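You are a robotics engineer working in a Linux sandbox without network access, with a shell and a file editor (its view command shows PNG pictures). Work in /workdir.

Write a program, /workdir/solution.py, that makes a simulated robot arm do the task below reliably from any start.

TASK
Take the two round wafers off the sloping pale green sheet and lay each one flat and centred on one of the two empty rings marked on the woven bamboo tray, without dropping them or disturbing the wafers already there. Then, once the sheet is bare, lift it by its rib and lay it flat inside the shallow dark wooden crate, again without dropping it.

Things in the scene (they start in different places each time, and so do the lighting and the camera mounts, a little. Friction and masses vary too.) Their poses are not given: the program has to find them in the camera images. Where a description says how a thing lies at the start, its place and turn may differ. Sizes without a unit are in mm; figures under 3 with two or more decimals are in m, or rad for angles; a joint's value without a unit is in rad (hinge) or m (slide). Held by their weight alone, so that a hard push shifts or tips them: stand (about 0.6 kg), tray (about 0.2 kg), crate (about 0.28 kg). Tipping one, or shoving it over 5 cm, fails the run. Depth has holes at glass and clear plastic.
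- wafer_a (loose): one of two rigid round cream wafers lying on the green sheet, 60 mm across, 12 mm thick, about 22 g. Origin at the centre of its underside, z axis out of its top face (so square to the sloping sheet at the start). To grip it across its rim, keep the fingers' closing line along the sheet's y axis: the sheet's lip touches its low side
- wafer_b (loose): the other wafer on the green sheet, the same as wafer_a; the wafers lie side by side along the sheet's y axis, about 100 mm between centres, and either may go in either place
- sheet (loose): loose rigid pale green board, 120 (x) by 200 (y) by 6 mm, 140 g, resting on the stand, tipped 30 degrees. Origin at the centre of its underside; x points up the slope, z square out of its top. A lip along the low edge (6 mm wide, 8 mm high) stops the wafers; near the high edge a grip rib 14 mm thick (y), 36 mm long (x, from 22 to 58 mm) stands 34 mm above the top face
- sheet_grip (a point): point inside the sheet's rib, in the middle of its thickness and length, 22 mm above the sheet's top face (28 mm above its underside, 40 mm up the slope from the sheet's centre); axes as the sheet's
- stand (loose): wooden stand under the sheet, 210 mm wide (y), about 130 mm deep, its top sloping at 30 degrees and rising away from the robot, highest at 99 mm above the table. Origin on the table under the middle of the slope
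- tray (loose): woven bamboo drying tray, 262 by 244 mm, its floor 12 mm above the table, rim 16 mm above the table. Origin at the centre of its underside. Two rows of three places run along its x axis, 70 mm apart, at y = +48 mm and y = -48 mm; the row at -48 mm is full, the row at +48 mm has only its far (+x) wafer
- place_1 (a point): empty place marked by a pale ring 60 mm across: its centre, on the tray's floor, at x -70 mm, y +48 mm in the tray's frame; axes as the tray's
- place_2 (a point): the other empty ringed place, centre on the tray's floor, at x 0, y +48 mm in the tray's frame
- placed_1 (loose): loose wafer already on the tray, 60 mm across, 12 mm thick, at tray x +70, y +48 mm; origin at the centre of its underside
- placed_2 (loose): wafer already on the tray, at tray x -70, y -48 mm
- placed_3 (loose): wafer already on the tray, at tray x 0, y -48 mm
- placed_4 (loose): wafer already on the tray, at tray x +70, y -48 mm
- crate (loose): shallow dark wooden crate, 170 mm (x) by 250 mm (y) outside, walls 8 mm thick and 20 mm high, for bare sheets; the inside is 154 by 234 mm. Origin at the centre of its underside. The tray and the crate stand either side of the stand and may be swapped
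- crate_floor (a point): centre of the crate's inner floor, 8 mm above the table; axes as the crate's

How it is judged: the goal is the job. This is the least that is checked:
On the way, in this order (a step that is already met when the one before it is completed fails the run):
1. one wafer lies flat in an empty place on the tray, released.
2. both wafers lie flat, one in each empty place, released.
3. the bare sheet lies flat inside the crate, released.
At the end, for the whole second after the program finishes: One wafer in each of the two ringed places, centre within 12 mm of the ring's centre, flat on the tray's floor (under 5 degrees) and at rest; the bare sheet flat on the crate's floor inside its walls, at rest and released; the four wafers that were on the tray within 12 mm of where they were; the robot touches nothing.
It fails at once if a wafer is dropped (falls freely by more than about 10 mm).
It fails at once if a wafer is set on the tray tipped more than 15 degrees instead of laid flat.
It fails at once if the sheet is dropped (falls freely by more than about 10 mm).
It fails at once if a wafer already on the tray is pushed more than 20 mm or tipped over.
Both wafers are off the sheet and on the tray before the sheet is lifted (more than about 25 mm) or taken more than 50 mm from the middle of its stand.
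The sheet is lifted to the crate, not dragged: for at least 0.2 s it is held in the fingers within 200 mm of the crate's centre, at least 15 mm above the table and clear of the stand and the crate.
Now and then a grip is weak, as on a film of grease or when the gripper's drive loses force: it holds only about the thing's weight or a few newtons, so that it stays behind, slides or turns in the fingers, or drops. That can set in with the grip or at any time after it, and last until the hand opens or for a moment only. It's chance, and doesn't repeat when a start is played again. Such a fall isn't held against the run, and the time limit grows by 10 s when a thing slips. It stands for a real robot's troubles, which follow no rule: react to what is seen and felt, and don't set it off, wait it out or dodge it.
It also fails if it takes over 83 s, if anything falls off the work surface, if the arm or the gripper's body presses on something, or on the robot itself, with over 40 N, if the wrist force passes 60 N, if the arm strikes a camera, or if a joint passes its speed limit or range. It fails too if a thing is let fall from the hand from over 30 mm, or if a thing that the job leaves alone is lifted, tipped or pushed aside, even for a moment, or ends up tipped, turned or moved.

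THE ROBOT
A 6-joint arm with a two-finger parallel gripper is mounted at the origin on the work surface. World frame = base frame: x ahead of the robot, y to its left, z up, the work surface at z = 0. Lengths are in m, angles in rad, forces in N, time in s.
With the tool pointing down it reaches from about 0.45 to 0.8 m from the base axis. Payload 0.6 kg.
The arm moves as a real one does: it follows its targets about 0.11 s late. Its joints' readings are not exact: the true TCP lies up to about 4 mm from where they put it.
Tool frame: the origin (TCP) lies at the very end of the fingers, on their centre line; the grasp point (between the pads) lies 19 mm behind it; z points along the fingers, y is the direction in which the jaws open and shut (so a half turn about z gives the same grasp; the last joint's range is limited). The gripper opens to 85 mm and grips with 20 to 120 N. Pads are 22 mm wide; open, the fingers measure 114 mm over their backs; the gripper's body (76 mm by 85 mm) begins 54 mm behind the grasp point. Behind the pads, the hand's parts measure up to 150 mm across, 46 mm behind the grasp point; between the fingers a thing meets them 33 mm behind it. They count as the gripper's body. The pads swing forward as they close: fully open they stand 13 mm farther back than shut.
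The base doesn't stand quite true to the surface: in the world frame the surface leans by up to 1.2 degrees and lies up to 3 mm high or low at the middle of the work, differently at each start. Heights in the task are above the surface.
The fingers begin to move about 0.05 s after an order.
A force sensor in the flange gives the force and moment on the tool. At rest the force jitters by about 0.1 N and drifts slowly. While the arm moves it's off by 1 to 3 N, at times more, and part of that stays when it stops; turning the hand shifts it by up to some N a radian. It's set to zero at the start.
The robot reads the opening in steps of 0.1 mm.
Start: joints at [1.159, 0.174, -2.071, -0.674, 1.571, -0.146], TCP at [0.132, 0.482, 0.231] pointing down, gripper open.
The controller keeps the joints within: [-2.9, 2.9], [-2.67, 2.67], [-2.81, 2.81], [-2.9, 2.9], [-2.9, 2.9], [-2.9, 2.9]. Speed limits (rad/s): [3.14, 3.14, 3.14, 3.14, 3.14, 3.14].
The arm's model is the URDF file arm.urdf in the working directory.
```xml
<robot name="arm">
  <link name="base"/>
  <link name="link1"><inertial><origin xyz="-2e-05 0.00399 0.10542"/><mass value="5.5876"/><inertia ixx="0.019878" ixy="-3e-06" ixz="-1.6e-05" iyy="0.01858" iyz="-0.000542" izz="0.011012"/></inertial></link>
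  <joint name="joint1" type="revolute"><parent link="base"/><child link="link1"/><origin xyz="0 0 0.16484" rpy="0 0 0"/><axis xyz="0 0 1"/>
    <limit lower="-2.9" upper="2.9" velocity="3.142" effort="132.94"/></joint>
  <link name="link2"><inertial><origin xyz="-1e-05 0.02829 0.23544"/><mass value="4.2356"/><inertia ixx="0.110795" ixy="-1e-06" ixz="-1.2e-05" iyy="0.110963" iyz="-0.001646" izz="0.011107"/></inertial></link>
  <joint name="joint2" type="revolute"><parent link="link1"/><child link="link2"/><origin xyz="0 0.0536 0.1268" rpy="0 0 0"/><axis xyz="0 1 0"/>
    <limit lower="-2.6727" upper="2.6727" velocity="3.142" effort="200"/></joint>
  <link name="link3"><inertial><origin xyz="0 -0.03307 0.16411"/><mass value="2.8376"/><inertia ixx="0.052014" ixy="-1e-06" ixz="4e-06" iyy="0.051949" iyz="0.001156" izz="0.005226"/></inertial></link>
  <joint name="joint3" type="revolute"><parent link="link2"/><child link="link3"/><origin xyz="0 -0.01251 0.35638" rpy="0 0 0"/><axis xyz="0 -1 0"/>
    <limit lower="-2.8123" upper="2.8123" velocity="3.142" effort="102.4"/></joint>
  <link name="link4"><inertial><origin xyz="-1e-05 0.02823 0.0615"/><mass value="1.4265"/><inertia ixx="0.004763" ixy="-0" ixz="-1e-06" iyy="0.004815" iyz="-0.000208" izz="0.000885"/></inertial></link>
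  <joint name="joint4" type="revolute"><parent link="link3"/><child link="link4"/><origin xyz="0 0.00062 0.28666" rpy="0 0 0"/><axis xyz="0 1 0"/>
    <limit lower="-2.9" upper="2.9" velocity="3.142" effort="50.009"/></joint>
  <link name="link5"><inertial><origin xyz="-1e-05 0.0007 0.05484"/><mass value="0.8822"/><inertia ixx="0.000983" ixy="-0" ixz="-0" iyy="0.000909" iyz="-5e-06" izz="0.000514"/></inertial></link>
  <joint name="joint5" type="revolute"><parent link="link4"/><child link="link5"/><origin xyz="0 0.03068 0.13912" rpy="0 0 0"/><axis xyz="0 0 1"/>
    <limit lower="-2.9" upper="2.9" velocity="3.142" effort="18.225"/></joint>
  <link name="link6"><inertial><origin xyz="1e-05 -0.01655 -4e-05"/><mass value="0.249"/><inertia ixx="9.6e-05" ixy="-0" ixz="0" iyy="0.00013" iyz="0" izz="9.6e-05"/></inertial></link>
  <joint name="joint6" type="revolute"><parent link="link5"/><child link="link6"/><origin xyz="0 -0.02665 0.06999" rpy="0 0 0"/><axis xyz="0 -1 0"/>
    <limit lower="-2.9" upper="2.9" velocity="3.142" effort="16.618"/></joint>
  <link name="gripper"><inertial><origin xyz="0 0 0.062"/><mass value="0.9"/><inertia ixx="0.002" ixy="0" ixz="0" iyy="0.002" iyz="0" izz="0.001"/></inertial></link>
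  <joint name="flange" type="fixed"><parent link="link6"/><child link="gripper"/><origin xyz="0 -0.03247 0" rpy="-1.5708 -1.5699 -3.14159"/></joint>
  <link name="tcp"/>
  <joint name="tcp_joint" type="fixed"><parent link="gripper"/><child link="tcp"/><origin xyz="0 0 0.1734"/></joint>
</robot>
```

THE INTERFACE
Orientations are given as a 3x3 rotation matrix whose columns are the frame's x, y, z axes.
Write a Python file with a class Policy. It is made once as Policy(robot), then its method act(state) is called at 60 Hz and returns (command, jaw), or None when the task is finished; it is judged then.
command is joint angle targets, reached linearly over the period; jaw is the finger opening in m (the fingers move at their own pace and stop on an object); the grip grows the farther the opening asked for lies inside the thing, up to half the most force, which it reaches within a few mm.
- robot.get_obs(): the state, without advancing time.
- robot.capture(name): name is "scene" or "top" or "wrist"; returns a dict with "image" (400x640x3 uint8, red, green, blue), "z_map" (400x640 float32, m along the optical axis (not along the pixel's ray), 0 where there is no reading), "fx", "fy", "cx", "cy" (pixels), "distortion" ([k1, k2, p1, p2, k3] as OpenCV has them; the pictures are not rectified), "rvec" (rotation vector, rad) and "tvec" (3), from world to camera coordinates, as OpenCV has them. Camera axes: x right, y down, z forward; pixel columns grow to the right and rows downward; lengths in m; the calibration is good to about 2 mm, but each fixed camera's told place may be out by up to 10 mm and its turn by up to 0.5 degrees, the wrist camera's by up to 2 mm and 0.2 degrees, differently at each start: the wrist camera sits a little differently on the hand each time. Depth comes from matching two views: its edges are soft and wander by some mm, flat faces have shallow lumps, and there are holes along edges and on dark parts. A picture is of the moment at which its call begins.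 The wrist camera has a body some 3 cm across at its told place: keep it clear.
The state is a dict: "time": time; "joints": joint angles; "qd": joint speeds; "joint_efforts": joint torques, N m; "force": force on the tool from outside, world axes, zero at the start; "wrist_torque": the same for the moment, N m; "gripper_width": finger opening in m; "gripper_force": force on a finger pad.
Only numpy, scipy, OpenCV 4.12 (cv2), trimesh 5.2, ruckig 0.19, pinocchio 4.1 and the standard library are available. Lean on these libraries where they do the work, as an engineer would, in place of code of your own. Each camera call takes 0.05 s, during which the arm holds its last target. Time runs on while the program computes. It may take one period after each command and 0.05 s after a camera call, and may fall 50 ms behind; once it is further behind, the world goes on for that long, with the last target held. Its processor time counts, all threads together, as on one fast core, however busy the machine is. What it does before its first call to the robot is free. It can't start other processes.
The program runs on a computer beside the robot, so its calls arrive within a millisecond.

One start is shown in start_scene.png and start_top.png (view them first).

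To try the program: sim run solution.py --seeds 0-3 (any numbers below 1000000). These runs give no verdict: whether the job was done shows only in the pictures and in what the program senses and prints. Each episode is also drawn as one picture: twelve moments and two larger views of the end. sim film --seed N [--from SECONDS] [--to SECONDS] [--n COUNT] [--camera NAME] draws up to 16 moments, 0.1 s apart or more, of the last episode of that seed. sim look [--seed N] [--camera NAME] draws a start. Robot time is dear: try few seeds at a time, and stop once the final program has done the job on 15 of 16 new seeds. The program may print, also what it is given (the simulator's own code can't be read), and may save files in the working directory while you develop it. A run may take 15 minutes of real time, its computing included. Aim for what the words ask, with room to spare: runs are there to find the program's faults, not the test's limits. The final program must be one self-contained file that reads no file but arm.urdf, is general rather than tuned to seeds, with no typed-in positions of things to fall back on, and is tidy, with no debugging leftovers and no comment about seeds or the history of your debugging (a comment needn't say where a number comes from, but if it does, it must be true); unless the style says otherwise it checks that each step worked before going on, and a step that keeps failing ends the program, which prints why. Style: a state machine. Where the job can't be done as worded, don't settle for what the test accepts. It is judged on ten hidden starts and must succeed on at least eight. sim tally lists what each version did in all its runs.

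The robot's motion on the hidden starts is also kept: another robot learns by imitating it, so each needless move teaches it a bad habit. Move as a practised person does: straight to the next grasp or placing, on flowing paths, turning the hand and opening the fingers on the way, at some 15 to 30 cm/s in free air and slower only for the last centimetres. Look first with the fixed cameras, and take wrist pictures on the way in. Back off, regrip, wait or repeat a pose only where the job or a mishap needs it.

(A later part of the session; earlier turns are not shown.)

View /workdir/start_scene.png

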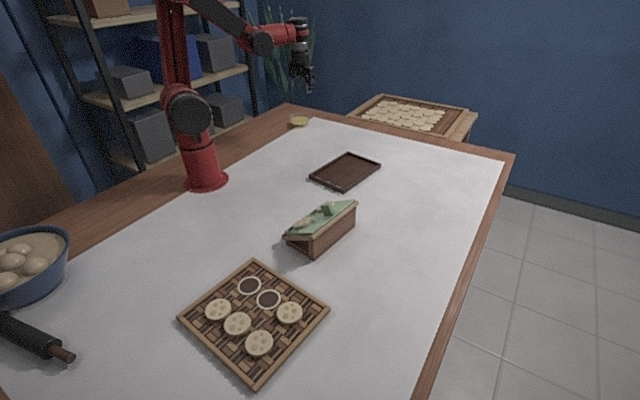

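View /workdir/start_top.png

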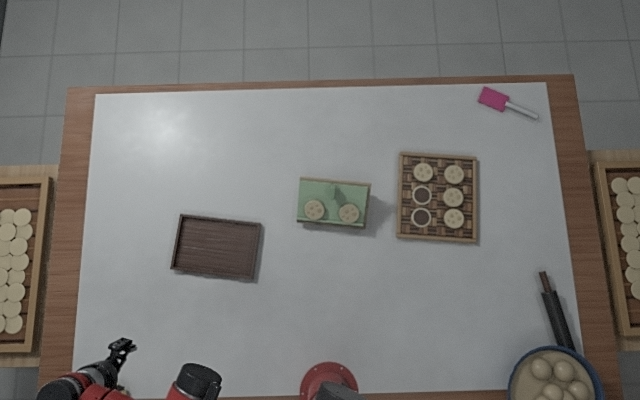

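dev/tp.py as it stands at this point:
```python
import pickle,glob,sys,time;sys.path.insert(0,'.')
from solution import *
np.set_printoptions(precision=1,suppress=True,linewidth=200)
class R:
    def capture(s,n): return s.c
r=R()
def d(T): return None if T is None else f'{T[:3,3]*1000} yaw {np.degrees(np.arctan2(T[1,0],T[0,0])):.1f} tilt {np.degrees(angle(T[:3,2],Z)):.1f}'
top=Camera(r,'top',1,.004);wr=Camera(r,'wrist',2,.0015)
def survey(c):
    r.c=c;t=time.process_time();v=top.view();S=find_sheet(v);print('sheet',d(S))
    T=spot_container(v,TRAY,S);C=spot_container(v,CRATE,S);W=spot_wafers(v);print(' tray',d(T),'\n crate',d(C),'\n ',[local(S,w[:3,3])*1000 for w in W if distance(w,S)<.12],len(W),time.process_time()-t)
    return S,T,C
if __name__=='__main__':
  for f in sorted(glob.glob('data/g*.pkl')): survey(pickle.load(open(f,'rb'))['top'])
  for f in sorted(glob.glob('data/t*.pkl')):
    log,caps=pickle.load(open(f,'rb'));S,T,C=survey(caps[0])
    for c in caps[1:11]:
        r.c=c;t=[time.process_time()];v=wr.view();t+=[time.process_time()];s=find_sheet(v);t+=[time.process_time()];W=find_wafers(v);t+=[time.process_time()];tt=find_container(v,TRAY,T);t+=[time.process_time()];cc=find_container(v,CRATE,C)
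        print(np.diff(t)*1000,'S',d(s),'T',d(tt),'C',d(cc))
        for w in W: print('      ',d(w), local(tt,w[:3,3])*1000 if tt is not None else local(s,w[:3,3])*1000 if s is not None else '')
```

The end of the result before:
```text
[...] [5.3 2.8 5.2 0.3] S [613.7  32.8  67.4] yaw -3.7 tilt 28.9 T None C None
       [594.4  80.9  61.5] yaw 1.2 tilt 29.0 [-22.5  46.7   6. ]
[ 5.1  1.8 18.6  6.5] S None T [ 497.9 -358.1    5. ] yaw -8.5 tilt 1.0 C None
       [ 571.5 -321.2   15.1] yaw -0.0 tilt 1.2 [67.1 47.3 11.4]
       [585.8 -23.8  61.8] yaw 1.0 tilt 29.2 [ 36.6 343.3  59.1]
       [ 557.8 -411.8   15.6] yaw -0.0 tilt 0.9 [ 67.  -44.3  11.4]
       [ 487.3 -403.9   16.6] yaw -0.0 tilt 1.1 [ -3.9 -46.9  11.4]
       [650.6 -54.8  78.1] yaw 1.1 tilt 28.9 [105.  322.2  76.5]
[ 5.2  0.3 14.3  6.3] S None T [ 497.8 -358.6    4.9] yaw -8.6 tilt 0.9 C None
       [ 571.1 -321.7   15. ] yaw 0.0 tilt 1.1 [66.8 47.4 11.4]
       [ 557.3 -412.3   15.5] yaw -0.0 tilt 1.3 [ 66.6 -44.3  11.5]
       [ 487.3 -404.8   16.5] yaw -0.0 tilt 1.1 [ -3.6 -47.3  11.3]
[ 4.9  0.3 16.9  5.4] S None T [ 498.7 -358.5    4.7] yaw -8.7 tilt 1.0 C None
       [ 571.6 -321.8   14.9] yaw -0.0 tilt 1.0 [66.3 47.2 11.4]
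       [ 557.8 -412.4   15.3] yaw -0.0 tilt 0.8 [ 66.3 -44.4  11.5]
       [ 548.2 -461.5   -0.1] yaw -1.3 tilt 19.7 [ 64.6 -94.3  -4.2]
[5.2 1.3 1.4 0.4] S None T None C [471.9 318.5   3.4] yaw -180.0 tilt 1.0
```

```bash
cd /workdir; cat > dev/ortho.py <<'E'
import sys;sys.path.insert(0,'dev')
from tp import *
ims=[]
for f in sorted(glob.glob('data/t*.pkl')):
    log,caps=pickle.load(open(f,'rb'));S,T,C=survey(caps[0])
    c=caps[9];r.c=c;v=wr.view();tt=find_container(v,TRAY,T)
    g=np.arange(.15,-.15,-.0005);xx,yy=np.meshgrid(g,g,indexing='ij')
    P=world(tt,np.dstack([xx,yy,0*xx+.0125]))
    px=cv2.projectPoints(P.reshape(-1,3),c['rvec'],c['tvec'],wr.matrix,wr.distortion)[0].reshape(*xx.shape,2).astype(np.float32)
    im=cv2.remap(c['image'][...,::-1].copy(),px[...,0],px[...,1],1)
    q=lambda x,y:(int((.15-y)*2000),int((.15-x)*2000))
    for p in RINGS+TRAY_WAFERS: cv2.circle(im,q(*p),60,(255,0,0),1)
    cv2.rectangle(im,q(.131,.122),q(-.131,-.122),(0,0,255),1);ims.append(im)
    L=local(tt,v.points[v.valid])*1000
    for ax,sg in((0,1),(1,1),(1,-1)):
        k=(abs(L[:,1-ax]-40)<40)
        print([ '%d:%.1f'%(e,np.median(L[k&(abs(sg*L[:,ax]-e)<1),2])) if (k&(abs(sg*L[:,ax]-e)<1)).any() else '' for e in range(104,142,2)])
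    # fingertips
    Tt=Arm().pose(c['st']['joints']);H=local(Tt,v.points[eroded(v.valid,3)])*1000
    for z in range(-50,-6,4):
        k=(abs(H[:,2]-z)<2)
        print(z,[np.percentile(H[k&(H[:,1]*s>0)][:,:2],(2,98),axis=0).T.ravel() if (k&(H[:,1]*s>0)).sum()>3 else '' for s in (1,-1)])
cv2.imwrite('dev/a.png',np.hstack(ims))
E
python3 dev/ortho.py
```

View /workdir/dev/a.png

```text
sheet [598.5  33.5  73.1] yaw -4.6 tilt 28.6
 tray [ 475.5 -314.5    2.8] yaw -12.9 tilt 0.9 
 crate [560.4 337.4  13.1] yaw 169.4 tilt 0.9 
  [array([-26.6,  53.6,   5.4]), array([-24.8, -49.7,   7.5])] 8 0.07870819300000009
['104:9.6', '106:10.6', '108:11.3', '110:11.2', '112:10.1', '114:9.8', '116:9.7', '118:10.3', '120:14.1', '122:15.2', '124:15.5', '126:15.5', '128:15.4', '130:14.5', '132:2.5', '134:-0.1', '136:-0.0', '138:-0.1', '140:-0.1']
['104:164.6', '106:166.4', '108:11.6', '110:12.5', '112:14.5', '114:15.3', '116:15.4', '118:15.3', '120:14.9', '122:12.7', '124:7.4', '126:1.4', '128:0.2', '130:0.0', '132:0.1', '134:0.0', '136:0.0', '138:0.1', '140:0.0']
['104:11.1', '106:10.8', '108:10.5', '110:12.5', '112:14.8', '114:15.2', '116:15.3', '118:15.0', '120:14.2', '122:12.4', '124:10.6', '126:8.2', '128:5.5', '130:3.6', '132:1.7', '134:0.4', '136:-0.0', '138:-0.1', '140:-0.1']
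-50 [array([-3.3, 10.5, 42.7, 80.7]), array([ -2.2,  10.7, -59.2, -41.1])]
-46 [array([-8.5, 10.7, 42.8, 61.6]), array([ -9. ,  10.3, -66.4, -41.2])]
-42 [array([-9.2, 10.7, 42.4, 77.8]), array([-10.3,  10.7, -74.6, -41.6])]
-38 [array([-7.2, 10.7, 43. , 57.9]), array([-10. ,  10.7, -56. , -41.3])]
-34 [array([-10.4,  10.7,  42.9,  55.1]), array([-10.7,  10.5, -54.8, -41. ])]
-30 [array([-9.9, 10.6, 42.8, 56.5]), array([-17.4,  10.3, -69.8, -41.5])]
-26 [array([-8. , 10.7, 43. , 60.5]), array([-10. ,  10.6, -55.6, -41.3])]
-22 [array([-10.9,  10.6,  43. ,  61.4]), array([-11.3,  10.4, -63.5, -41.5])]
-18 [array([-12.1,  10.4,  42.4,  56.9]), array([-10.5,  10.6, -58.5, -41.2])]
-14 [array([-18.5,   9.3,  42.4,  78.6]), array([-15.9,   9. , -70.2, -41.5])]
-10 [array([-18.6,   6.4,  44.4,  61. ]), array([-11.5,   6.6, -59.8, -42.3])]
sheet [606.2  28.1  58.9] yaw -4.3 tilt 28.1
 tray [ 488.2 -357.4   -4.1] yaw -10.2 tilt 0.9 
 crate [471.2 322.9  -6.1] yaw 178.1 tilt 0.9 
  [array([-30.5, -53.6,   3.5]), array([-28.9,  49.4,   7.3])] 6 0.04776350200000001
['104:9.4', '106:9.8', '108:11.0', '110:11.2', '112:10.4', '114:9.6', '116:9.6', '118:9.5', '120:12.9', '122:15.2', '124:15.5', '126:15.5', '128:15.3', '130:14.4', '132:6.6', '134:0.3', '136:-0.0', '138:0.0', '140:0.0']
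['104:121.9', '106:128.8', '108:133.3', '110:132.2', '112:132.3', '114:133.4', '116:131.7', '118:133.5', '120:132.6', '122:156.5', '124:155.7', '126:162.3', '128:157.3', '130:156.6', '132:157.4', '134:157.5', '136:157.1', '138:0.1', '140:0.1']
['104:11.1', '106:10.7', '108:10.5', '110:12.9', '112:15.0', '114:15.2', '116:15.2', '118:14.7', '120:13.6', '122:11.8', '124:10.2', '126:8.1', '128:6.1', '130:3.9', '132:2.4', '134:0.7', '136:0.1', '138:-0.0', '140:0.0']
-50 [array([-1. , 13.3, 41.7, 51.6]), array([ -7.8,  12.8, -68.8, -38.7])]
-46 [array([-5.2, 12.5, 42.4, 52.6]), array([ -6.8,  12.6, -93.2, -41.3])]
-42 [array([-8. , 12.6, 42.6, 55.7]), array([ -3.8,  12.9, -59. , -41.4])]
-38 [array([-9.2, 12.9, 42.5, 56.1]), array([ -7. ,  12.7, -69.5, -41.6])]
-34 [array([-8.3, 13. , 42.6, 60.7]), array([ -6.7,  12.5, -63.1, -41.6])]
-30 [array([-14.4,  12.8,  42.6,  63.4]), array([ -6.7,  12.7, -56.8, -41.3])]
-26 [array([-13.7,  12.7,  42.2,  59.2]), array([-13.6,  12.6, -62.3, -40.8])]
-22 [array([-12.2,  12.6,  42.9,  66.9]), array([ -6.7,  12.5, -58.5, -41.6])]
-18 [array([-7.6, 12.5, 42.1, 52.4]), array([ -6.3,  12.8, -53.1, -41.1])]
-14 [array([-16. ,  10.7,  42. ,  58.2]), array([-16.8,  10.8, -70.1, -41.4])]
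-10 [array([-25.8,   8.1,  43.6,  69.5]), array([ -43. ,    9. , -123.1,  -43.3])]
```

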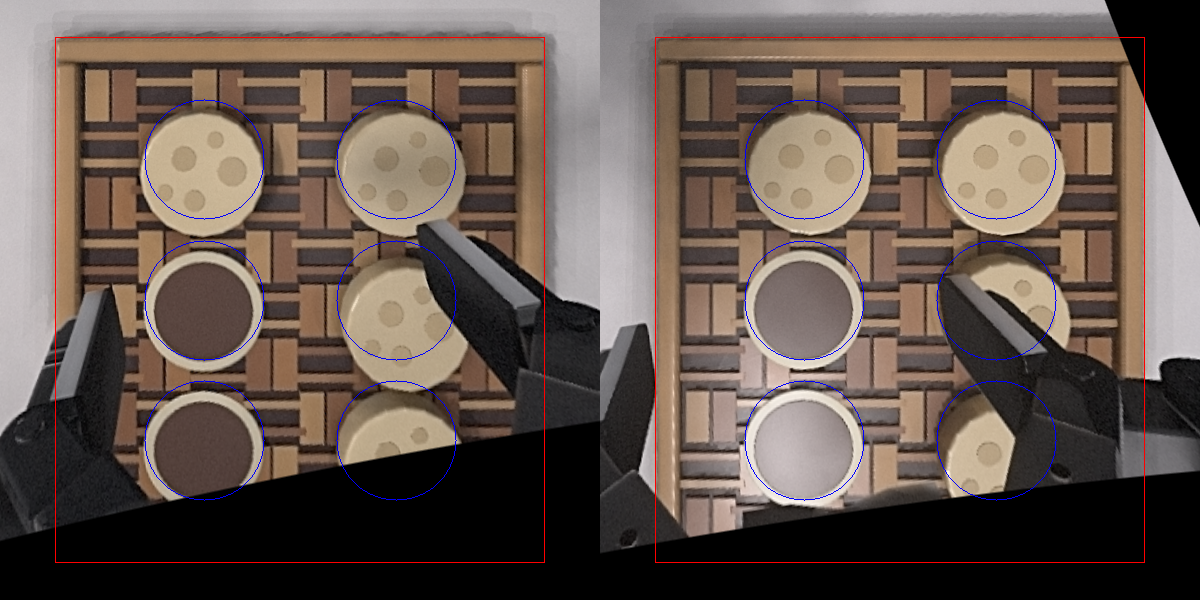

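```bash
cd /workdir; cat > dev/ortho2.py <<'E'
import sys;sys.path.insert(0,'dev')
from tp import *
ims=[]
for f in sorted(glob.glob('data/g*.pkl'))[:4]:
    c=pickle.load(open(f,'rb'))['top'];S,tt,C=survey(c)
    g=np.arange(.15,-.15,-.0005);xx,yy=np.meshgrid(g,g,indexing='ij')
    P=world(tt,np.dstack([xx,yy,0*xx+.0125]))
    px=cv2.projectPoints(P.reshape(-1,3),c['rvec'],c['tvec'],top.matrix,top.distortion)[0].reshape(*xx.shape,2).astype(np.float32)
    im=cv2.remap(c['image'][...,::-1].copy(),px[...,0],px[...,1],2)
    q=lambda x,y:(int((.15-y)*2000),int((.15-x)*2000))
    for p in RINGS+TRAY_WAFERS: cv2.circle(im,q(*p),60,(255,0,0),1)
    cv2.rectangle(im,q(.131,.122),q(-.131,-.122),(0,0,255),1);ims.append(im)
cv2.imwrite('dev/a.png',np.vstack([np.hstack(ims[:2]),np.hstack(ims[2:])]))
E
python3 dev/ortho2.py >/dev/null
```

View /workdir/dev/a.png

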